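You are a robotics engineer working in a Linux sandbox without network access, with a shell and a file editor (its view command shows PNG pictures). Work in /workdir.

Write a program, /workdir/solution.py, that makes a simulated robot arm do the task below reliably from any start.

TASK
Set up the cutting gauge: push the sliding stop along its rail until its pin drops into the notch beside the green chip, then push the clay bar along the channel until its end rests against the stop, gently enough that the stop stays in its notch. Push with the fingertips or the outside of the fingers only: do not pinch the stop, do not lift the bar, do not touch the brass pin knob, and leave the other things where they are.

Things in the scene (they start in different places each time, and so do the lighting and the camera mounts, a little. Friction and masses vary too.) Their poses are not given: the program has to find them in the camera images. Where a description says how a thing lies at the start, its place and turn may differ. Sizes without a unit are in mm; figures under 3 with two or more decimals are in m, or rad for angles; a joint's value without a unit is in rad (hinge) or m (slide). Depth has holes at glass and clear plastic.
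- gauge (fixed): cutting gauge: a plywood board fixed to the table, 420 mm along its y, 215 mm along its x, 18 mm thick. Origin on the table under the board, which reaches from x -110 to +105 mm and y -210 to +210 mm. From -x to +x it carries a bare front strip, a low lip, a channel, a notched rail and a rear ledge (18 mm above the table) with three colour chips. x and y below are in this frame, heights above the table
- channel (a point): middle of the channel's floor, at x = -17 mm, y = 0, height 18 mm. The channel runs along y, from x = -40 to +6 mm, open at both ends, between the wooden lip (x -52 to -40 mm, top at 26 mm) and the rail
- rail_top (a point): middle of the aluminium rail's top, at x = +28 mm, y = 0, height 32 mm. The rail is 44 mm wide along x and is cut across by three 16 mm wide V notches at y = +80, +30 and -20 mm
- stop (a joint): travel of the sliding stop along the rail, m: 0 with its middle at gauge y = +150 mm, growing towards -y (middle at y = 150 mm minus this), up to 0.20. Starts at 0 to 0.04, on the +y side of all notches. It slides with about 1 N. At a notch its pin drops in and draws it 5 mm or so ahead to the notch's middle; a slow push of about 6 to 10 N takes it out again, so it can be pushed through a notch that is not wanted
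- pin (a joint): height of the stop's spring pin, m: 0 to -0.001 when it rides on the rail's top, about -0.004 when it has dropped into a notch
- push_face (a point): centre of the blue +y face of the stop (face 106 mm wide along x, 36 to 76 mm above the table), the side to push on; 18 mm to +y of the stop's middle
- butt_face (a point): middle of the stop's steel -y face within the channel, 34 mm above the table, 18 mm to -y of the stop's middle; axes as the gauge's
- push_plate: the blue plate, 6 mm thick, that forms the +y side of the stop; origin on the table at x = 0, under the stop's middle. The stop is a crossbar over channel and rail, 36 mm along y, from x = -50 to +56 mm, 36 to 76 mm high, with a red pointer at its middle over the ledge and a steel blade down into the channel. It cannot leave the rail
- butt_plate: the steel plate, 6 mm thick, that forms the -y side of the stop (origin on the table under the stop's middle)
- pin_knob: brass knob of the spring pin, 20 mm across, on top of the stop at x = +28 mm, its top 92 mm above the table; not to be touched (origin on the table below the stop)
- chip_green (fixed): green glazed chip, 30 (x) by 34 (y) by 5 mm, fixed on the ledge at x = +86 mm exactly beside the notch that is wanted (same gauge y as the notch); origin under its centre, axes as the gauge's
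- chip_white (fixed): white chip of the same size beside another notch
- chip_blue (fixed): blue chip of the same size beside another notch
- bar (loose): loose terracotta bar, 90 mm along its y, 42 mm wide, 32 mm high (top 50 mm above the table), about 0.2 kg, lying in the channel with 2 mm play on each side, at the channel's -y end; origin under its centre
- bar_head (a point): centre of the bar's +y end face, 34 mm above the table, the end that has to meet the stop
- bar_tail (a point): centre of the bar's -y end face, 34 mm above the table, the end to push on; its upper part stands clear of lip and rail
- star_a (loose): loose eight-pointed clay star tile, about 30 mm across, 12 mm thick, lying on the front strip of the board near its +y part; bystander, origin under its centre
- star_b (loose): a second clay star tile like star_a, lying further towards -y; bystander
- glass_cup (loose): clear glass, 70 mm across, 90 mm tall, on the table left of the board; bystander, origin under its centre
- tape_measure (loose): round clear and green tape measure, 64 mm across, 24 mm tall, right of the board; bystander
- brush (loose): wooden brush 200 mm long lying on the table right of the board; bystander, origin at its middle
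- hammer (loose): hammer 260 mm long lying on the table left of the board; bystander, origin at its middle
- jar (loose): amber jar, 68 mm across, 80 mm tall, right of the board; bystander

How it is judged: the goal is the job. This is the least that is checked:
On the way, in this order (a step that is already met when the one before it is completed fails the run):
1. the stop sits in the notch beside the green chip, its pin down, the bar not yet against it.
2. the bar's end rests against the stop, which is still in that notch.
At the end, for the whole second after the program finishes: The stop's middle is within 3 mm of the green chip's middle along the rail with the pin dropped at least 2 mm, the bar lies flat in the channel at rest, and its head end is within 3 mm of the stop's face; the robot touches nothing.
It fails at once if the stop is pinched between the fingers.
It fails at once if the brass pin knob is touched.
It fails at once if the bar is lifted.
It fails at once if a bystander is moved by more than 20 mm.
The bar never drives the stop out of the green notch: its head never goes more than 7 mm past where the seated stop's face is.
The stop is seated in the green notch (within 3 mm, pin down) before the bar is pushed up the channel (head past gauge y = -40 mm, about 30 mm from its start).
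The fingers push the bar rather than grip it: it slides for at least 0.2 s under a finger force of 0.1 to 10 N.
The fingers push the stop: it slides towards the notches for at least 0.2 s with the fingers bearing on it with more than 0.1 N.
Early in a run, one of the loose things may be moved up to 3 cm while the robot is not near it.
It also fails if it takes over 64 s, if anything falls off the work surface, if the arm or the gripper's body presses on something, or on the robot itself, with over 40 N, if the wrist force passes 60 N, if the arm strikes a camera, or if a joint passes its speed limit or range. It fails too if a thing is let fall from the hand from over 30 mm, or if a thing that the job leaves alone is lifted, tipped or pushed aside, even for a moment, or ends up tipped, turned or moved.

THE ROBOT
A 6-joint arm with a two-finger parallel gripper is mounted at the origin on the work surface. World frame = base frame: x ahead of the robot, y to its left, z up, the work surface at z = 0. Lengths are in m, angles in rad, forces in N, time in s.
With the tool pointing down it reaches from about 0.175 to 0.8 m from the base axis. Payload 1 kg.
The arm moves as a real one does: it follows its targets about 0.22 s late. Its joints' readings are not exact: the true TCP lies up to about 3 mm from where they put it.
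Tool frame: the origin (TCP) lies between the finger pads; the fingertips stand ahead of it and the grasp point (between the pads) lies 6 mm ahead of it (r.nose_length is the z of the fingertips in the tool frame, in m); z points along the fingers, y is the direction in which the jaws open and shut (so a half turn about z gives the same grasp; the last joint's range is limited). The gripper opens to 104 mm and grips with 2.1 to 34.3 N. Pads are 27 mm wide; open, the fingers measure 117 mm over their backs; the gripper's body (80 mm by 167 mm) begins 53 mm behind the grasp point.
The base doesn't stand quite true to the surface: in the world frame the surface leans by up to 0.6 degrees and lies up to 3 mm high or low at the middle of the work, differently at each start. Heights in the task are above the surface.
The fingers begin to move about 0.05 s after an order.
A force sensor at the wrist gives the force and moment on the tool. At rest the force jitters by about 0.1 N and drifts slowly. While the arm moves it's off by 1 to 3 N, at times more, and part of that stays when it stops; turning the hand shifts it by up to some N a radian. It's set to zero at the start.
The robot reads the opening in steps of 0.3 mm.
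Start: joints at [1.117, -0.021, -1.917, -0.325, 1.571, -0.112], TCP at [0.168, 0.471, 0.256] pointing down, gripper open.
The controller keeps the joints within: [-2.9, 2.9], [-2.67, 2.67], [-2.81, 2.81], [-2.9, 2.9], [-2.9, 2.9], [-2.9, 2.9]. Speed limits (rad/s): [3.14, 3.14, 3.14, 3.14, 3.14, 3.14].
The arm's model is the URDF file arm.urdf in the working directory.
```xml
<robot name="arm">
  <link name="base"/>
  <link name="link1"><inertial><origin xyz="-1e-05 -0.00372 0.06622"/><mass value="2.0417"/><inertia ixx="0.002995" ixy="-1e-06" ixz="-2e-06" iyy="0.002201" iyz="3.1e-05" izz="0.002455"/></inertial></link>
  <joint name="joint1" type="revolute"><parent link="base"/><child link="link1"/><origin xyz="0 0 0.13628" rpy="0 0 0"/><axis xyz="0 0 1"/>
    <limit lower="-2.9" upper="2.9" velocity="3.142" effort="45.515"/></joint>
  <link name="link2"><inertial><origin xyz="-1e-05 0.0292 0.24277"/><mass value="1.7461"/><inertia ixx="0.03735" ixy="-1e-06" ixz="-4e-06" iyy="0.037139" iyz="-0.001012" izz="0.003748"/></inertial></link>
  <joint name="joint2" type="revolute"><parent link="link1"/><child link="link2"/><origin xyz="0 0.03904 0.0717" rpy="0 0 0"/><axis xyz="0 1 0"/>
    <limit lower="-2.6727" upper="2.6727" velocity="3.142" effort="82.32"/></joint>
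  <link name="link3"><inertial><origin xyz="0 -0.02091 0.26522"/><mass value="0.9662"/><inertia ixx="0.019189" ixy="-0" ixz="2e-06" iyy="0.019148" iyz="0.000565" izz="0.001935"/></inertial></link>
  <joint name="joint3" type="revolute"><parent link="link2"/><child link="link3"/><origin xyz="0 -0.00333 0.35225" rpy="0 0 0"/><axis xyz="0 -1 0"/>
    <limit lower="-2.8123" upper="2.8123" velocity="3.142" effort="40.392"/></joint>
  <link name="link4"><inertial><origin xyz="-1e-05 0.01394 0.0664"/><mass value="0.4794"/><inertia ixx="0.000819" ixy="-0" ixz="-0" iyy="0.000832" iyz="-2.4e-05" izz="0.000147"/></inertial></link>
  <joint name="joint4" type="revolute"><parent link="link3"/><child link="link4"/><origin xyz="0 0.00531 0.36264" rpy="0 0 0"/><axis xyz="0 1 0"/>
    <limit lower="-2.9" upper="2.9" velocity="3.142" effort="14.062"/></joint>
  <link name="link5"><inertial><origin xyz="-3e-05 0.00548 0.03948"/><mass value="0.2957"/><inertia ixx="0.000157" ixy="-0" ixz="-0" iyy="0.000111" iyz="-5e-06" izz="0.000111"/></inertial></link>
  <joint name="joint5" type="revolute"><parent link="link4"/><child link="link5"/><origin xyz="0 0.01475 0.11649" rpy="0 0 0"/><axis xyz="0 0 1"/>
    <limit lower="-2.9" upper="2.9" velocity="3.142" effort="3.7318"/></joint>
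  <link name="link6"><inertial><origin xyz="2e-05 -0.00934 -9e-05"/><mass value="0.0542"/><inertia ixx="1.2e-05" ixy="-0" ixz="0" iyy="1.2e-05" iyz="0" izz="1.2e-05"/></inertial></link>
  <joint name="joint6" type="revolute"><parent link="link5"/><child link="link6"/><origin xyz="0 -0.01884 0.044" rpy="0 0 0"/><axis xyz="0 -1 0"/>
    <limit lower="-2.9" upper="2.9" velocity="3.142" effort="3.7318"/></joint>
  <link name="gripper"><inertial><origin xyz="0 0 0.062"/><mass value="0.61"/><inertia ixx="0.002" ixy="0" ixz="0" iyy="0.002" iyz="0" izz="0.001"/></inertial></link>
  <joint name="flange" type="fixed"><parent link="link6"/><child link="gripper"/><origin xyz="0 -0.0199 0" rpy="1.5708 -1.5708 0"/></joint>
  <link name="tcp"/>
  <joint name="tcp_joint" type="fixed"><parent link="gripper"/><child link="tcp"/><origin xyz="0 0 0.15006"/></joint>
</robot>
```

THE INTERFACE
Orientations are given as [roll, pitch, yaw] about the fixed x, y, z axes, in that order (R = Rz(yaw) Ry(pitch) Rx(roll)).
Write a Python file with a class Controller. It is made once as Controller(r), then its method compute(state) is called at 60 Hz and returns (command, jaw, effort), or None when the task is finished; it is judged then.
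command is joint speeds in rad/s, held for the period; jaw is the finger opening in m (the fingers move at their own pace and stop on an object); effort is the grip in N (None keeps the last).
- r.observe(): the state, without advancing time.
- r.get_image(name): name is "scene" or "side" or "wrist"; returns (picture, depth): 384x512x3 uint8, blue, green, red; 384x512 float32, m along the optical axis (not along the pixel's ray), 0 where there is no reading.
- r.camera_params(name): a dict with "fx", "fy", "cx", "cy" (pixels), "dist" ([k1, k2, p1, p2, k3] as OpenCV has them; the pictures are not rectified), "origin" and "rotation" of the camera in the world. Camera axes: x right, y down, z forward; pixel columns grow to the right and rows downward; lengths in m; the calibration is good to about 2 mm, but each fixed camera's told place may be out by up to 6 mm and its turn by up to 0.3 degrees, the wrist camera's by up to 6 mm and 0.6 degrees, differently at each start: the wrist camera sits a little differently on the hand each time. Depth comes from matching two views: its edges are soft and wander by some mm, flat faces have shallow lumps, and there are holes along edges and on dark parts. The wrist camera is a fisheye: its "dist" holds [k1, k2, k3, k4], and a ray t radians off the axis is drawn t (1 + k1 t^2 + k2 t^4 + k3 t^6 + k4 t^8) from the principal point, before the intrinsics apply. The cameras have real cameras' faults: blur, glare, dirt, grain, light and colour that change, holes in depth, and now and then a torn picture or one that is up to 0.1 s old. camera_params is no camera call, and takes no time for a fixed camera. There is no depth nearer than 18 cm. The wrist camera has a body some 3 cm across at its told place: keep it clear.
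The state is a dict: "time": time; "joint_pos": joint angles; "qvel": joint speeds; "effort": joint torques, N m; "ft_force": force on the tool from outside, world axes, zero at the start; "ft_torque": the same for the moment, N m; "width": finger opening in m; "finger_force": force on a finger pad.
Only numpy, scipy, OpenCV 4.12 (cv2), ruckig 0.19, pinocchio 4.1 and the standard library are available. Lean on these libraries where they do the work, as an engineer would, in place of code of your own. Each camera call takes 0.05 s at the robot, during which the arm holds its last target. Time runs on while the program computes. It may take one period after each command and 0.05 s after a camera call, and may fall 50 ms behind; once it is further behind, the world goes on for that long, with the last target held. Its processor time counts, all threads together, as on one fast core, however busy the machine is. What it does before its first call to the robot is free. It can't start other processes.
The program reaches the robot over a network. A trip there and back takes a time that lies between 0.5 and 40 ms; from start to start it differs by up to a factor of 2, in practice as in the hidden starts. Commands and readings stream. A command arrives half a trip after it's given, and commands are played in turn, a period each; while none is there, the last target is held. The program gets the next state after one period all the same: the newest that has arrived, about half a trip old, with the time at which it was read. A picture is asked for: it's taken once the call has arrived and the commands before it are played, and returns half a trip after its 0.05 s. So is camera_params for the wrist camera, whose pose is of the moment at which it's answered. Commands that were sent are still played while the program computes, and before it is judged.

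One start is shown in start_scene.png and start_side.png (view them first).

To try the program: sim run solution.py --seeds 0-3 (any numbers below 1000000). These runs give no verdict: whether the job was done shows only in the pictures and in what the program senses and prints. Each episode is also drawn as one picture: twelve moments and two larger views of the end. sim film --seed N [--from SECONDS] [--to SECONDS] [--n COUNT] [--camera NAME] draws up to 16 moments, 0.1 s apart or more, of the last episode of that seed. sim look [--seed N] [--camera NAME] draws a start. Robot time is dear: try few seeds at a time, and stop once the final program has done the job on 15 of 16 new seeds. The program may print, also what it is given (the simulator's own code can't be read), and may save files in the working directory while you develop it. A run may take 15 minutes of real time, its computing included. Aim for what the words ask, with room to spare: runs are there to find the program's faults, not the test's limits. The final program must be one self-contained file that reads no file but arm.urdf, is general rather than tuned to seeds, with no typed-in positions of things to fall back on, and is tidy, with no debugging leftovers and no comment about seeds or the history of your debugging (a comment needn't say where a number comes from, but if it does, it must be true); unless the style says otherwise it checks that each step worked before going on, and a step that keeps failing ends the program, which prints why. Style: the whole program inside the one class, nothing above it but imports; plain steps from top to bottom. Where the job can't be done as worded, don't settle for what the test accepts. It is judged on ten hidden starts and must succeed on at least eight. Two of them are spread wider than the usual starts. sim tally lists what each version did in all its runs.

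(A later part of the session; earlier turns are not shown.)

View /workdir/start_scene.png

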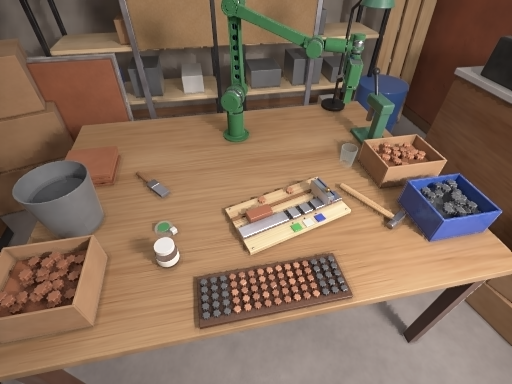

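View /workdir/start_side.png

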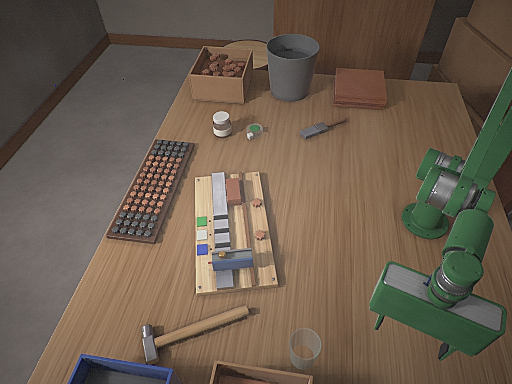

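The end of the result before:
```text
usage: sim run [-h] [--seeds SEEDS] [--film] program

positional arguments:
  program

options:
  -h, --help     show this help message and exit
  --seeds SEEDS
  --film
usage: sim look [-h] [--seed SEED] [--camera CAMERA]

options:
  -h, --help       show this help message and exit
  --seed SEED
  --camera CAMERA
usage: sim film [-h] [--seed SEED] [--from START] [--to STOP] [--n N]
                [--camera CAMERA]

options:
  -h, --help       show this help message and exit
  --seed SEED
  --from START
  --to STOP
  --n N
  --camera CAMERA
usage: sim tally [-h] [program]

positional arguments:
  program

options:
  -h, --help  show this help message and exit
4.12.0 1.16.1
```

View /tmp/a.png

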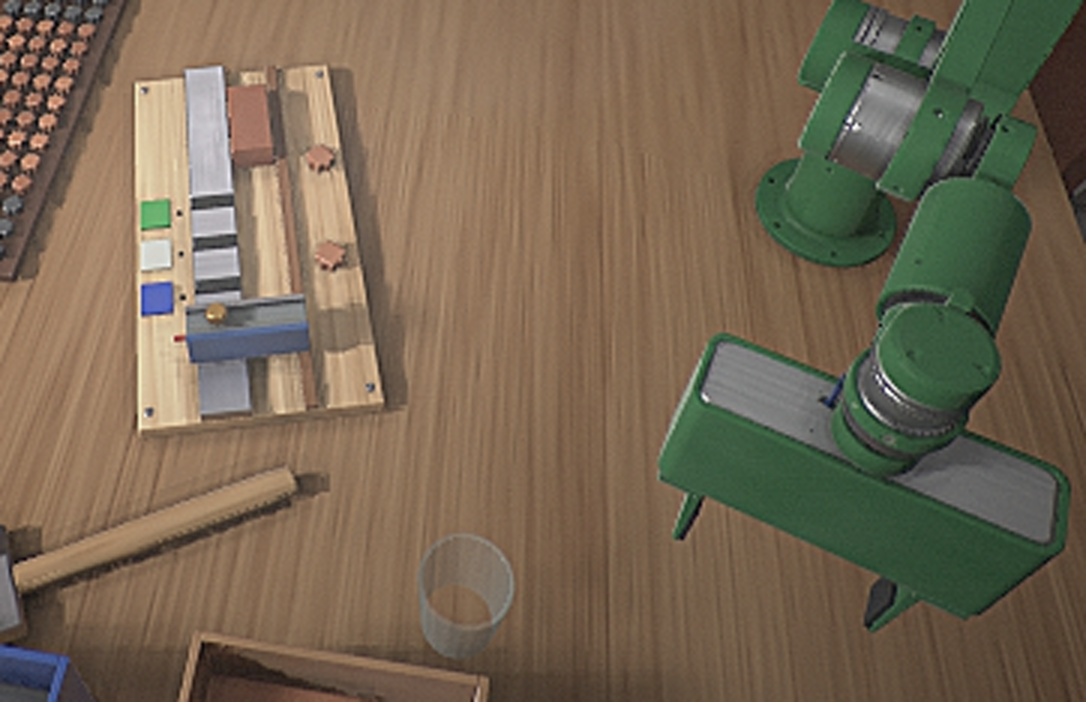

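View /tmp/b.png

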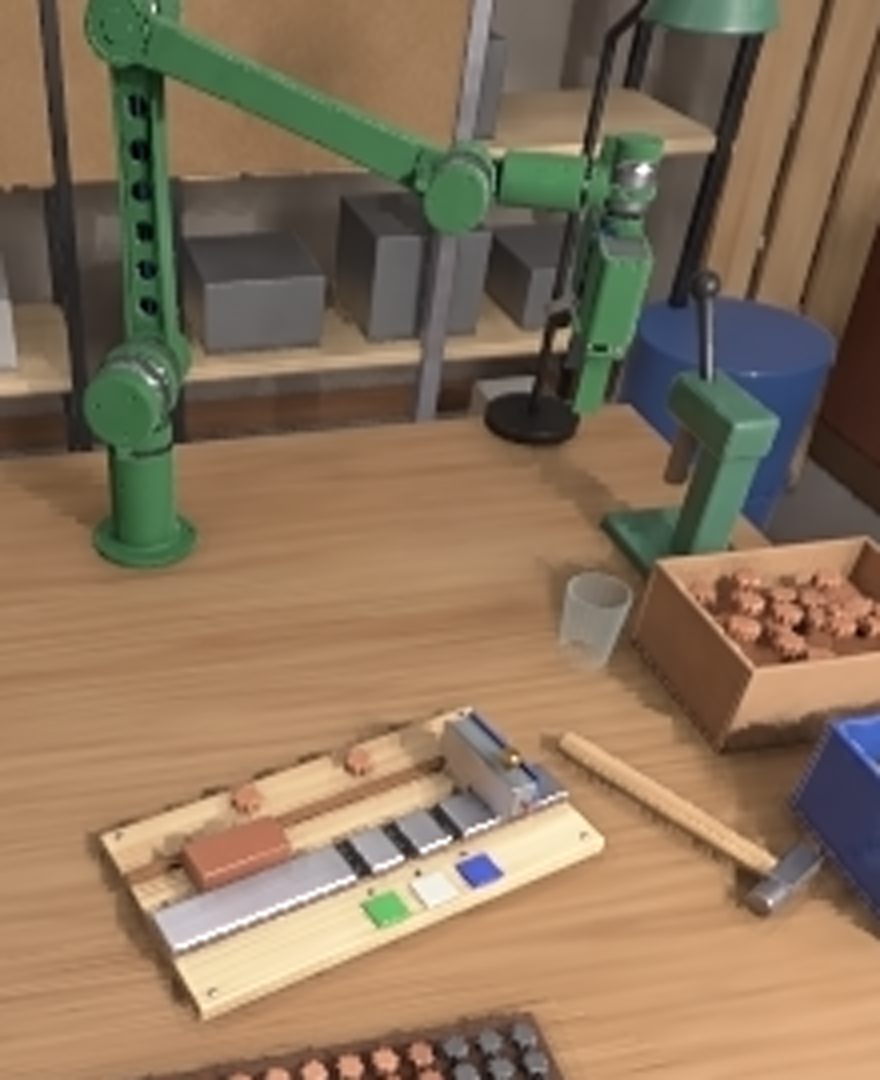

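```bash
cd /workdir; mkdir -p data; cat > probe0.py <<'E'
import numpy as np, pickle, time, os
class Controller:
    def __init__(s,r):
        s.r=r
        print([a for a in dir(r) if not a.startswith('_')], r.nose_length)
        d={'state':r.observe()}
        for n in ['scene','side','wrist']:
            d[n]=(r.get_image(n),r.camera_params(n))
            print(n,d[n][1])
        print(r.observe())
        pickle.dump(d,open('data/s_%d.pkl'%time.time_ns(),'wb'))
    def compute(s,st): return None
E
sim run probe0.py --seeds 0-5 2>&1 | cut -c1-400 | head -90; ls data pics
```

```text
seed 0: ran (1.46 s)
  peaks (forces smoothed over 0.04 s; joint_speed as a share of its limit): {'wrist_N': 0.28, 'joint_speed': 0.0}
  printed:
    ['Unreachable', 'camera_params', 'get_image', 'nose_length', 'observe'] 0.017
    scene {'fx': 278.93333333333334, 'fy': 278.93333333333334, 'cx': 255.76666666666668, 'cy': 191.76666666666668, 'dist': array([0., 0., 0., 0., 0.]), 'origin': array([ 1.24482176, -0.16954201,  0.80100049]), 'rotation': array([-2.35826678, -0.01044678,  1.35653359])}
    side {'fx': 369.1626666666666, 'fy': 369.1626666666666, 'cx': 255.5, 'cy': 191.5, 'dist': array([-0.,  0.,  0.,  0.,  0.]), 'origin': array([0.37922918, 0.75017189, 0.89295662]), 'rotation': array([-2.38316722, -0.0136229 , -2.92118226])}
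    wrist {'fx': 335.44000000000005, 'fy': 335.20000000000005, 'cx': 255.5, 'cy': 191.5, 'dist': array([-0.012,  0.   ,  0.   ,  0.   ]), 'origin': array([0.20544432, 0.54494565, 0.38109944]), 'rotation': array([ 2.81944623,  0.00347211, -0.342493  ])}
    {'time': 0.1583, 'joint_pos': array([ 1.11767379, -0.0191852 , -1.92028752, -0.3201654 ,  1.57238799,
           -0.11185026]), 'qvel': array([ 0.0001682 , -0.00237465,  0.0025235 , -0.00629482,  0.00024074,
           -0.00237765]), 'effort': array([-8.69612146e-03, -8.55909995e+00,  9.07636823e+00, -1.79697519e+00,
            2.75569284e-03,  1.23751039e-03]), 'ft_force': array([-0.08312805,  0.09807216, -0.03998534]), 'ft_torque': array([-0.00102584, -0.00345278, -0.00330117]), 'finger_force': 0.0, 'width': 0.103846}
seed 1: ran (1.45 s)
  peaks (forces smoothed over 0.04 s; joint_speed as a share of its limit): {'wrist_N': 0.28, 'joint_speed': 0.0}
  printed:
    ['Unreachable', 'camera_params', 'get_image', 'nose_length', 'observe'] 0.017
    scene {'fx': 278.93333333333334, 'fy': 278.93333333333334, 'cx': 255.76666666666668, 'cy': 191.76666666666668, 'dist': array([0., 0., 0., 0., 0.]), 'origin': array([ 1.25374456, -0.18608029,  0.75497013]), 'rotation': array([-2.32412359, -0.0051646 ,  1.31950699])}
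    side {'fx': 369.1626666666666, 'fy': 369.1626666666666, 'cx': 255.5, 'cy': 191.5, 'dist': array([-0.,  0.,  0.,  0.,  0.]), 'origin': array([0.38610292, 0.76995288, 0.90111491]), 'rotation': array([-2.38527777,  0.00631867, -2.95638382])}
    wrist {'fx': 335.44000000000005, 'fy': 335.20000000000005, 'cx': 255.5, 'cy': 191.5, 'dist': array([-0.012,  0.   ,  0.   ,  0.   ]), 'origin': array([0.20453797, 0.54527723, 0.3810523 ]), 'rotation': array([ 2.81932232,  0.00356947, -0.34085223])}
    {'time': 0.15, 'joint_pos': array([ 1.11932734, -0.01917012, -1.92031868, -0.32007508,  1.5724743 ,
           -0.11183974]), 'qvel': array([-7.93831362e-05,  1.39129211e-03,  1.67532624e-03, -3.29456485e-03,
           -1.15783079e-03, -2.32644110e-04]), 'effort': array([-8.15379795e-02, -8.46876627e+00,  9.10330177e+00, -1.80429997e+00,
           -6.70797319e-03, -7.72556508e-03]), 'ft_force': array([-0.03409924,  0.02624341,  0.0249358 ]), 'ft_torque': array([-0.00087459,  0.00087094,  0.00339947]), 'finger_force': 0.0, 'width': 0.103846}
seed 2: ran (1.45 s)
  peaks (forces smoothed over 0.04 s; joint_speed as a share of its limit): {'wrist_N': 0.01, 'joint_speed': 0.0}
  printed:
    ['Unreachable', 'camera_params', 'get_image', 'nose_length', 'observe'] 0.017
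    scene {'fx': 278.93333333333334, 'fy': 278.93333333333334, 'cx': 255.76666666666668, 'cy': 191.76666666666668, 'dist': array([0., 0., 0., 0., 0.]), 'origin': array([ 1.26260442, -0.16436992,  0.78472693]), 'rotation': array([-2.35439772,  0.00841681,  1.36404625])}
    side {'fx': 369.1626666666666, 'fy': 369.1626666666666, 'cx': 255.5, 'cy': 191.5, 'dist': array([-0.,  0.,  0.,  0.,  0.]), 'origin': array([0.37329269, 0.76697756, 0.92672236]), 'rotation': array([-2.38914004e+00,  1.72575438e-03, -2.91647360e+00])}
    wrist {'fx': 335.44000000000005, 'fy': 335.20000000000005, 'cx': 255.5, 'cy': 191.5, 'dist': array([-0.012,  0.   ,  0.   ,  0.   ]), 'origin': array([0.20559785, 0.54463784, 0.381938  ]), 'rotation': array([ 2.82093301,  0.00330255, -0.34296234])}
    {'time': 0.15, 'joint_pos': array([ 1.11719654, -0.02058532, -1.92028662, -0.32022311,  1.57237863,
           -0.11186588]), 'qvel': array([-0.00031151, -0.00381661,  0.00114194,  0.00409492, -0.00356803,
            0.00027721]), 'effort': array([ 1.33548778e-03, -1.06510332e+01,  9.07084873e+00, -1.81532014e+00,
           -6.86913182e-03,  1.30857041e-02]), 'ft_force': array([-0.05877668, -0.00200645,  0.01430696]), 'ft_torque': array([ 0.0039061 , -0.00100253, -0.00141986]), 'finger_force': 0.0, 'width': 0.103846}
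seed 3: ran (1.46 s)
  peaks (forces smoothed over 0.04 s; joint_speed as a share of its limit): {'wrist_N': 0.01, 'joint_speed': 0.0}
  printed:
    ['Unreachable', 'camera_params', 'get_image', 'nose_length', 'observe'] 0.017
    scene {'fx': 278.93333333333334, 'fy': 278.93333333333334, 'cx': 255.76666666666668, 'cy': 191.76666666666668, 'dist': array([0., 0., 0., 0., 0.]), 'origin': array([ 1.25538671, -0.17663397,  0.79076383]), 'rotation': array([-2.36348553e+00,  6.34940743e-04,  1.35379883e+00])}
    side {'fx': 369.1626666666666, 'fy': 369.1626666666666, 'cx': 255.5, 'cy': 191.5, 'dist': array([-0.,  0.,  0.,  0.,  0.]), 'origin': array([0.34982923, 0.77643514, 0.88486062]), 'rotation': array([-2.34809892,  0.00299112, -2.92935105])}
    wrist {'fx': 335.44000000000005, 'fy': 335.20000000000005, 'cx': 255.5, 'cy': 191.5, 'dist': array([-0.012,  0.   ,  0.   ,  0.   ]), 'origin': array([0.20731676, 0.54493269, 0.3833076 ]), 'rotation': array([ 2.82278461e+00, -2.40093280e-04, -3.44964799e-01])}
    {'time': 0.1583, 'joint_pos': array([ 1.11506895, -0.0191718 , -1.91651113, -0.32012501,  1.56906308,
           -0.11193921]), 'qvel': array([0.00099517, 0.00090145, 0.00069865, 0.00039594, 0.00106953,
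           0.00042484]), 'effort': array([ 8.46146912e-02, -8.57879222e+00,  1.01233794e+01, -1.83300522e+00,
            3.05588779e-02,  4.57350019e-03]), 'ft_force': array([-0.10274318,  0.1397148 ,  0.04786547]), 'ft_torque': array([0.00223625, 0.00431181, 0.00036625]), 'finger_force': 0.0, 'width': 0.103846}
seed 4: ran (1.46 s)
  peaks (forces smoothed over 0.04 s; joint_speed as a share of its limit): {'wrist_N': 0.01, 'joint_speed': 0.0}
  printed:
    ['Unreachable', 'camera_params', 'get_image', 'nose_length', 'observe'] 0.017
    scene {'fx': 278.93333333333334, 'fy': 278.93333333333334, 'cx': 255.76666666666668, 'cy': 191.76666666666668, 'dist': array([0., 0., 0., 0., 0.]), 'origin': array([ 1.26540141, -0.14789496,  0.7849543 ]), 'rotation': array([-2.32240657,  0.01046349,  1.35297999])}
    side {'fx': 369.1626666666666, 'fy': 369.1626666666666, 'cx': 255.5, 'cy': 191.5, 'dist': array([-0.,  0.,  0.,  0.,  0.]), 'origin': array([0.39966487, 0.74393388, 0.91742834]), 'rotation': array([-2.39661986, -0.01099725, -2.97812252])}
    wrist {'fx': 335.44000000000005, 'fy': 335.20000000000005, 'cx': 255.5, 'cy': 191.5, 'dist': array([-0.012,  0.   ,  0.   ,  0.   ]), 'origin': array([0.20473445, 0.54565685, 0.3841227 ]), 'rotation': array([ 2.82456577,  0.00295291, -0.34084174])}
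    {'time': 0.1583, 'joint_pos': array([ 1.11931117, -0.02059527, -1.91652978, -0.32013274,  1.57244285,
           -0.11184422]), 'qvel': array([-0.00021736,  0.00033403,  0.0002901 , -0.00042074, -0.00180764,
           -0.00194205]), 'effort': array([-4.92260274e-02, -1.05531449e+01,  1.01620800e+01, -1.86303229e+00,
           -7.37870520e-03, -8.31598218e-03]), 'ft_force': array([-0.04762083, -0.14882732,  0.01017235]), 'ft_torque': array([-0.0014164 , -0.0033897 ,  0.00612119]), 'finger_force': 0.0, 'width': 0.103846}
seed 5: ran (1.46 s)
  peaks (forces smoothed over 0.04 s; joint_speed as a share of its limit): {'wrist_N': 0.01, 'joint_speed': 0.0}
  printed:
    ['Unreachable', 'camera_params', 'get_image', 'nose_length', 'observe'] 0.017
    scene {'fx': 278.93333333333334, 'fy': 278.93333333333334, 'cx': 255.76666666666668, 'cy': 191.76666666666668, 'dist': array([0., 0., 0., 0., 0.]), 'origin': array([ 1.25115507, -0.18402164,  0.78272266]), 'rotation': array([-2.34913803, -0.0227888 ,  1.35683837])}
    side {'fx': 369.1626666666666, 'fy': 369.1626666666666, 'cx': 255.5, 'cy': 191.5, 'dist': array([-0.,  0.,  0.,  0.,  0.]), 'origin': array([0.36183747, 0.75834062, 0.91167107]), 'rotation': array([-2.37783062,  0.02100741, -2.94719143])}
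    wrist {'fx': 335.44000000000005, 'fy': 335.20000000000005, 'cx': 255.5, 'cy': 191.5, 'dist': array([-0.012,  0.   ,  0.   ,  0.   ]), 'origin': array([0.20474225, 0.54565848, 0.38411258]), 'rotation': array([ 2.82453453,  0.00290832, -0.34086082])}
    {'time': 0.1583, 'joint_pos': array([ 1.11927246, -0.02059993, -1.9165278 , -0.32008978,  1.57241142,
           -0.11188548]), 'qvel': array([-0.00016144,  0.00095411,  0.00058935, -0.00139823, -0.00269224,
           -0.00247381]), 'effort': array([-1.74658990e-02, -1.06701912e+01,  1.01222391e+01, -1.83963943e+00,
           -5.22002334e-04,  3.31040851e-03]), 'ft_force': array([-0.09945752,  0.05805117, -0.05414493]), 'ft_torque': array([-0.0012326 ,  0.00400275,  0.00515863]), 'finger_force': 0.0, 'width': 0.103846}
6 run
data:
s_1799219810360230302.pkl
s_1799219810443369587.pkl
s_1799219810456634679.pkl
s_1799219810686628156.pkl
s_1799219813968672200.pkl
s_1799219814287600896.pkl

pics:
```

```bash
cd /workdir; cat > /tmp/v.py <<'E'
import pickle,glob,cv2,numpy as np
from scipy.spatial.transform import Rotation as Ro
import pinocchio as pin
m=pin.buildModelFromUrdf('arm.urdf');dd=m.createData()
rows=[]
def cloud(dep,p):
    v,u=np.mgrid[:384,:512]
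    P=np.stack([(u-p['cx'])/p['fx']*dep,(v-p['cy'])/p['fy']*dep,dep],-1)
    return P@Ro.from_euler('xyz',p['rotation']).as_matrix().T+p['origin']
def ortho(im,p,z=0.02):
    x,y=np.meshgrid(np.arange(0.2,0.8,0.002),np.arange(0.4,-0.4,-0.002))
    P=(np.stack([x,y,x*0+z],-1)-p['origin'])@Ro.from_euler('xyz',p['rotation']).as_matrix()
    return cv2.remap(im,(P[...,0]/P[...,2]*p['fx']+p['cx']).astype('f4'),(P[...,1]/P[...,2]*p['fy']+p['cy']).astype('f4'),1)
for f in sorted(glob.glob('data/s_*')):
    d=pickle.load(open(f,'rb'));r=[]
    for n in ['scene','side']:
        (im,dep),p=d[n];r.append(ortho(im,p))
    (im,dep),p=d['side']
    Z=cloud(dep,p)[...,2];c=cv2.applyColorMap(np.clip((Z+.01)/.07*255,0,255).astype('u1'),cv2.COLORMAP_JET);c[dep==0]=0
    r.append(ortho(c,p))
    rows.append(np.vstack(r))
    pin.framesForwardKinematics(m,dd,d['state']['joint_pos']);T=dd.oMf[m.getFrameId('tcp')]
    p=d['wrist'][1]
    print(T.translation,Ro.from_matrix(T.rotation).as_euler('xyz'),T.rotation.T@(p['origin']-T.translation),'\n',(T.rotation.T@Ro.from_euler('xyz',p['rotation']).as_matrix()).round(4))
cv2.imwrite('/tmp/a.png',np.hstack(rows));cv2.imwrite('/tmp/b.png',d['wrist'][0][0])
E
python3 /tmp/v.py
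```

View /tmp/a.png

View /tmp/b.png

```text
[0.16642056 0.46933966 0.25283099] [-3.13905738  0.00845699  1.2290471 ] [ 0.08297854  0.01134741 -0.12984257] 
 [[-1.200e-03 -9.517e-01 -3.072e-01]
 [ 1.000e+00 -9.000e-04 -1.100e-03]
 [ 8.000e-04 -3.072e-01  9.517e-01]]
[0.16849118 0.46977372 0.25398996] [3.14061931 0.00661862 1.22702119] [ 0.08298952  0.01134841 -0.12985877] 
 [[-1.200e-03 -9.517e-01 -3.071e-01]
 [ 1.000e+00 -9.000e-04 -1.100e-03]
 [ 7.000e-04 -3.071e-01  9.517e-01]]
[0.16542359 0.46971702 0.25209535] [-3.13878148  0.01001244  1.23115635] [ 0.08297929  0.01134233 -0.12982667] 
 [[-1.200e-03 -9.516e-01 -3.072e-01]
 [ 1.000e+00 -9.000e-04 -1.100e-03]
 [ 8.000e-04 -3.072e-01  9.516e-01]]
[0.1662231  0.46944668 0.25211962] [-3.13887186  0.00995046  1.22953922] [ 0.08298398  0.01133889 -0.12984329] 
 [[-1.200e-03 -9.517e-01 -3.071e-01]
 [ 1.000e+00 -9.000e-04 -1.100e-03]
 [ 8.000e-04 -3.071e-01  9.517e-01]]
[0.16592456 0.47069236 0.25469037] [-3.13943515  0.00484871  1.23116072] [ 0.08298711  0.01134567 -0.12985089] 
 [[-1.200e-03 -9.517e-01 -3.072e-01]
 [ 1.000e+00 -9.000e-04 -1.100e-03]
 [ 8.000e-04 -3.072e-01  9.517e-01]]
[0.16591092 0.47069819 0.25468349] [-3.13938735  0.00486369  1.231158  ] [ 0.08298004  0.01134719 -0.12986967] 
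 [[-1.200e-03 -9.517e-01 -3.071e-01]
 [ 1.000e+00 -9.000e-04 -1.100e-03]
 [ 8.000e-04 -3.071e-01  9.517e-01]]
```

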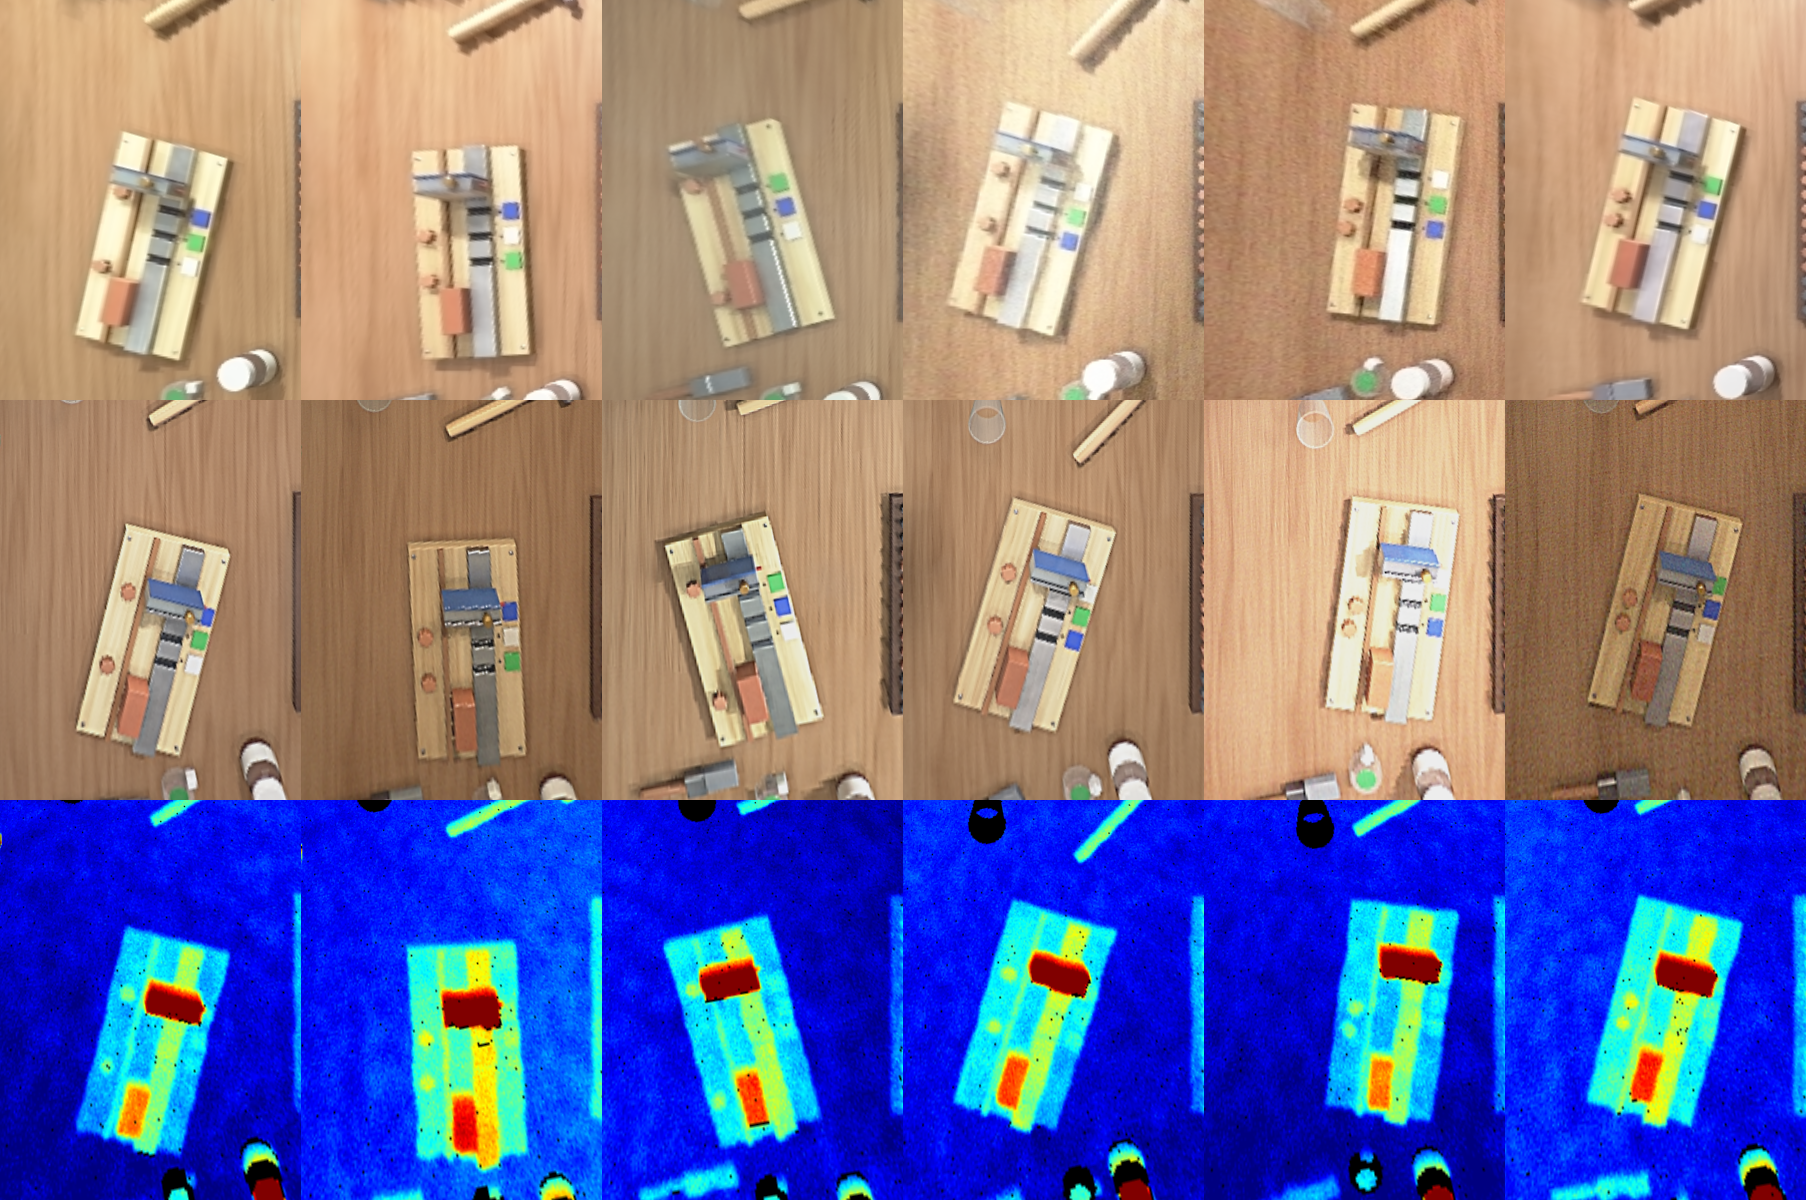

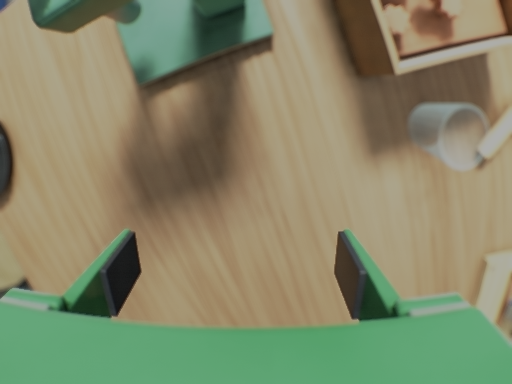

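```bash
cd /workdir; cat > base.py <<'E'
import cv2
import numpy as np
import pinocchio as pin
from scipy.spatial.transform import Rotation
import pickle, time

class Base:
    DT=1/60
    def setup(self,r):
        self.r=r
        cv2.setNumThreads(1)
        self.model=pin.buildModelFromUrdf('arm.urdf'); self.data=self.model.createData(); self.tcp=self.model.getFrameId('tcp')
    def view(self,pic,depth,p,name):
        v,u=np.mgrid[:384,:512]
        uv=np.stack([u,v],-1).reshape(-1,1,2).astype(float)
        K=np.array([[p['fx'],0,p['cx']],[0,p['fy'],p['cy']],[0,0,1]])
        und=cv2.fisheye.undistortPoints if name=='wrist' else cv2.undistortPoints
        xy=und(uv,K,np.asarray(p['dist'],float)).reshape(-1,2)
        R=Rotation.from_euler('xyz',p['rotation']).as_matrix()
        d=depth.ravel()
        P=(np.c_[xy,np.ones(len(xy))]*d[:,None])[d>0]@R.T+p['origin']
        return P
    def plane(self,P):
        P=P[(np.abs(P[:,2])<0.02)&(np.hypot(P[:,0],P[:,1])<0.8)&(P[:,0]>0.1)][::5]
        A=np.c_[P[:,:2],np.ones(len(P))]; c=np.array([0,0,np.median(P[:,2])])
        for tol in (0.008,0.005,0.004):
            k=np.abs(P[:,2]-A@c)<tol
            c=np.linalg.lstsq(A[k],P[k,2],rcond=None)[0]
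        return c
    def coarse(self,clouds):
        cell=0.005;n=(200,160);o=np.array([0.1,-0.5])
        pts=[]
        for P in clouds:
            c=self.plane(P); pts.append(np.c_[P[:,:2],P[:,2]-P[:,:2]@c[:2]-c[2]])
        P=np.vstack(pts);P=P[(P[:,2]>-0.02)&(P[:,2]<0.12)]
        bins=[o[1]+cell*np.arange(n[0]+1),o[0]+cell*np.arange(n[1]+1)]
        cnt=np.histogram2d(P[:,1],P[:,0],bins)[0]; s=np.histogram2d(P[:,1],P[:,0],bins,weights=np.clip(P[:,2],0,0.04))[0]
        H=(cv2.GaussianBlur(s,(0,0),0.7)/(cv2.GaussianBlur(cnt,(0,0),0.7)+1e-6)).astype('f4')
        h=50;gy,gx=np.mgrid[-h:h+1,-h:h+1]*cell
        Hp=cv2.copyMakeBorder(H,h,h,h,h,cv2.BORDER_CONSTANT)
        best=(9e9,)
        for yaw in np.radians(np.arange(-90,90,2)):
            x=np.cos(yaw)*gx+np.sin(yaw)*gy;y=-np.sin(yaw)*gx+np.cos(yaw)*gy
            T=np.where((x>-.11)&(x<.105)&(abs(y)<.21),0.018+0.008*((x>-.052)&(x<-.04))+0.014*((x>.006)&(x<.05)),0).astype('f4')
            M=((abs(x)<0.13)&(abs(y)<0.23)&~((x>-.055)&(x<.06)&(y>0.08)&(y<0.175))&~((x>-.04)&(x<.006)&(y<-0.04)&(y>-.2))).astype('f4')
            E=cv2.matchTemplate(Hp,T,cv2.TM_SQDIFF,mask=M)/M.sum()
            e,_,loc,_=cv2.minMaxLoc(E)
            if e<best[0]: best=(e,o[0]+(loc[0]+.5)*cell,o[1]+(loc[1]+.5)*cell,yaw)
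        return np.sqrt(best[0]),np.array(best[1:])
    def fk(self,q):
        pin.framesForwardKinematics(self.model,self.data,q); return self.data.oMf[self.tcp].copy()
    def ik(self,p,R,q):
        q=q.copy()
        for _ in range(30):
            T=self.fk(q); e=np.r_[p-T.translation,pin.log3(R@T.rotation.T)]
            if np.abs(e).max()<1e-6: break
            J=pin.computeFrameJacobian(self.model,self.data,q,self.tcp,pin.LOCAL_WORLD_ALIGNED)
            dq=np.linalg.solve(J.T@J+1e-6*np.eye(6),J.T@e); q+=dq*min(1,0.4/np.abs(dq).max())
        return q
E
cat > /tmp/t.py <<'E'
import sys;sys.path.insert(0,'.')
from base import *
import glob
b=Base();b.setup(None)
for f in sorted(glob.glob('data/s_*')):
    d=pickle.load(open(f,'rb'));t=time.time()
    C=[b.view(*d[n][0],d[n][1],n) for n in ['scene','side']]
    print(b.coarse(C),time.time()-t,[b.coarse([c])[1].round(3) for c in C],[(b.plane(c)@[.5,0,1]).round(4) for c in C],[b.plane(c)[:2].round(4) for c in C])
E
python3 /tmp/t.py
```

```text
(np.float64(0.004502515720844847), array([ 0.5025   , -0.0975   , -0.2443461])) 0.7955601215362549 [array([ 0.493, -0.092, -0.244]), array([ 0.508, -0.097, -0.244])] [np.float64(-0.0031), np.float64(-0.0048)] [array([0.0013, 0.0113]), array([0.0068, 0.0086])]
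(np.float64(0.004003786021265067), array([ 0.5325    , -0.1075    ,  0.03490659])) 0.6861746311187744 [array([ 0.528, -0.102,  0.035]), array([ 0.532, -0.107,  0.035])] [np.float64(-0.0054), np.float64(0.0021)] [array([0.0101, 0.0011]), array([ 0.0113, -0.0027])]
(np.float64(0.004265190008790765), array([ 0.4875    , -0.0675    ,  0.27925268])) 0.6804821491241455 [array([ 0.483, -0.062,  0.279]), array([ 0.488, -0.073,  0.279])] [np.float64(-0.0011), np.float64(-0.0039)] [array([-0.006,  0.002]), array([-0.0103, -0.0018])]
(np.float64(0.004196510517623959), array([ 0.4625    , -0.0425    , -0.27925268])) 0.7486872673034668 [array([ 0.458, -0.037, -0.279]), array([ 0.468, -0.042, -0.279])] [np.float64(0.0108), np.float64(-0.0026)] [array([-0.0033,  0.0082]), array([-0.0048,  0.008 ])]
(np.float64(0.004154222617975946), array([ 0.5775    , -0.0275    , -0.13962634])) 0.7259395122528076 [array([ 0.572, -0.027, -0.105]), array([ 0.582, -0.032, -0.14 ])] [np.float64(0.0012), np.float64(-0.0047)] [array([-0.0021,  0.0058]), array([0.0005, 0.011 ])]
(np.float64(0.004239733981667992), array([ 0.5175   , -0.0325   , -0.2443461])) 0.7821197509765625 [array([ 0.513, -0.027, -0.244]), array([ 0.522, -0.032, -0.244])] [np.float64(0.0048), np.float64(-0.0004)] [array([-0.0069, -0.0007]), array([-0.0083,  0.0011])]
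```

```bash
cd /workdir; cat base.py > probe1.py; cat >> probe1.py <<'E'

class Controller(Base):
    def __init__(s,r):
        s.setup(r); s.log=[]; s.pics=[]; s.g=s.run(); s.jaw=0.1; s.tag=''
    def compute(s,st):
        s.st=st
        v=next(s.g,None)
        if v is None:
            pickle.dump((s.log,s.pics,s.G),open('data/p_%d.pkl'%time.time_ns(),'wb')); return None
        s.q=s.q+v*s.DT
        s.log.append((s.tag,st['time'],s.fk(s.q).translation,s.fk(st['joint_pos']).translation,st['ft_force'],st['ft_torque'],st['width'],st['finger_force'],st['joint_pos'],s.q))
        return v,s.jaw,5.0
    def pose(s,p,turn):
        return Rotation.from_euler('z',s.G[2]).apply(p)+[s.G[0],s.G[1],0],Rotation.from_euler('xyz',[np.pi,0,s.G[2]+turn]).as_matrix()
    def jmove(s,p,turn):
        P,R=s.pose(p,turn); T=s.fk(s.q)
        q=s.q.copy(); q[0]=np.arctan2(P[1],P[0]); q[5]=q[0]-(s.G[2]+turn)
        q1=s.ik(P,R,q); q0=s.q.copy(); n=int(max(0.8,np.abs(q1-q0).max()*1.1)*60)
        for i in range(1,n+1):
            u=i/n; yield (q0+(q1-q0)*u**3*(10-15*u+6*u*u)-s.q)/s.DT
    def line(s,p,turn,v):
        P,R=s.pose(p,turn); P0=s.fk(s.q).translation; L=np.linalg.norm(P-P0); x=0;w=0
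        while x<L:
            w=min(v,w+0.3*s.DT,np.sqrt(0.6*(L-x))+1e-3); x=min(L,x+w*s.DT)
            yield (s.ik(P0+(P-P0)*x/L,R,s.q)-s.q)/s.DT
    def wait(s,t):
        for _ in range(int(t*60)): yield np.zeros(6)
    def snap(s,name='wrist'):
        s.pics.append((s.tag,name,s.r.get_image(name),s.r.camera_params(name),s.st))
    def run(s):
        s.q=s.st['joint_pos'].copy()
        C=[]
        for n in ['scene','side']:
            s.snap(n); C.append(s.view(*s.pics[-1][2],s.pics[-1][3],n))
        s.G=s.coarse(C)[1]; print(s.G)
        s.jaw=0.002
        h=np.pi/2
        for p,t in [((-0.03,0,0.2),0),((0.0,0.07,0.16),-h)]:
            s.tag='hover'; yield from s.jmove(p,t); yield from s.wait(0.6); s.snap()
        s.tag='down'
        yield from s.jmove((-0.012,0.205,0.16),-h)
        yield from s.line((-0.012,0.205,0.072),-h,0.1); yield from s.wait(0.6); s.snap()
        s.tag='stop'
        for y,v in [(0.10,0.02),(0.05,0.02),(0.013,0.01)]:
            yield from s.line((-0.012,y,0.072),-h,v); yield from s.wait(0.6); s.snap()
        s.tag='up'
        yield from s.line((-0.012,0.035,0.072),-h,0.05)
        yield from s.line((-0.012,0.035,0.16),-h,0.1); yield from s.wait(0.5); s.snap()
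        s.tag='hover';yield from s.jmove((0,-0.1,0.16),h); yield from s.wait(0.6); s.snap()
        s.tag='down';yield from s.jmove((-0.017,-0.205,0.16),h)
        yield from s.line((-0.017,-0.205,0.056),h,0.1); yield from s.wait(0.6); s.snap()
        s.tag='bar'; f0=s.st['ft_force']; ey=np.array([-np.sin(s.G[2]),np.cos(s.G[2]),0])
        for v in s.line((-0.017,-0.125,0.056),h,0.01):
            if (f0-s.st['ft_force'])@ey>5: break
            yield v
        yield from s.wait(0.8); s.snap()
        s.tag='up'
        yield from s.line((-0.017,-0.16,0.056),h,0.05)
        yield from s.line((-0.017,-0.16,0.16),h,0.1); yield from s.wait(0.5); s.snap()
E
sim run probe1.py --seeds 1
cat > plot.py <<'E'
import numpy as np,cv2
def plot(x,ys,title='',W=900,H=300,yl=None):
    im=np.full((H,W,3),255,'u1');x=np.asarray(x);ys=[np.asarray(y) for y in ys]
    lo,hi=yl or (min(y.min() for y in ys),max(y.max() for y in ys));hi+=1e-9
    X=lambda v:(50+(v-x.min())/(np.ptp(x)+1e-9)*(W-60));Y=lambda v:(H-20-(v-lo)/(hi-lo)*(H-40))
    def ticks(a,b):
        s=10**np.floor(np.log10((b-a)/4));s*=1 if (b-a)/s<12 else 2 if (b-a)/s<24 else 5
        return np.arange(np.ceil(a/s)*s,b,s)
    for t in ticks(lo,hi):cv2.line(im,(50,int(Y(t))),(W,int(Y(t))),(220,)*3);cv2.putText(im,'%.4g'%round(t,6),(0,int(Y(t))),0,.4,(0,0,0))
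    for t in ticks(x.min(),x.max()+1e-9):cv2.line(im,(int(X(t)),0),(int(X(t)),H-20),(220,)*3);cv2.putText(im,'%.4g'%round(t,6),(int(X(t))-10,H-5),0,.4,(0,0,0))
    for y,c in zip(ys,[(0,0,255),(0,150,0),(255,0,0),(0,0,0)]):cv2.polylines(im,[np.c_[X(x),Y(y)].astype('i4')],False,c)
    cv2.putText(im,title,(60,14),0,.5,(0,0,0));return im
E
cat > /tmp/p.py <<'E'
import sys;sys.path.insert(0,'.')
from base import *;from plot import plot;import glob
log,pics,G=pickle.load(open(sorted(glob.glob('data/p_*'))[-1],'rb'))
R=Rotation.from_euler('z',G[2]).as_matrix();o=np.r_[G[:2],0]
tag=np.array([l[0] for l in log]);t=np.array([l[1] for l in log]);c=(np.array([l[2] for l in log])-o)@R*1e3;m=(np.array([l[3] for l in log])-o)@R*1e3;F=np.array([l[4] for l in log])@R
rows=[]
for g in ['stop','bar']:
    k=tag==g
    rows.append(np.vstack([plot(t[k],F[k].T,g+' F(t)'),plot(m[k,1],F[k].T,'F(y)'),plot(t[k],(m-c)[k].T,'meas-cmd'),plot(t[k],[m[k,1],c[k,1]],'y')]))
cv2.imwrite('/tmp/a.png',np.hstack(rows))
W=[p[2][0] for p in pics if p[1]=='wrist'];W+=[W[0]*0]*(-len(W)%3)
cv2.imwrite('/tmp/b.png',np.vstack([np.hstack(W[i:i+3]) for i in range(0,len(W),3)]))
E
python3 /tmp/p.py
```

View /tmp/a.png

View /tmp/b.png

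```text
seed 1: ran (42.9 s, 0.46 s of it while the program computed)
  peaks (forces smoothed over 0.04 s; joint_speed as a share of its limit): {'wrist_N': 10.5, 'joint_speed': 0.54}
  printed:
    [ 0.4875     -0.0675      0.27925268]
seed 1 drawn, picture: /workdir/pics/film_7_1.png
1 run
```

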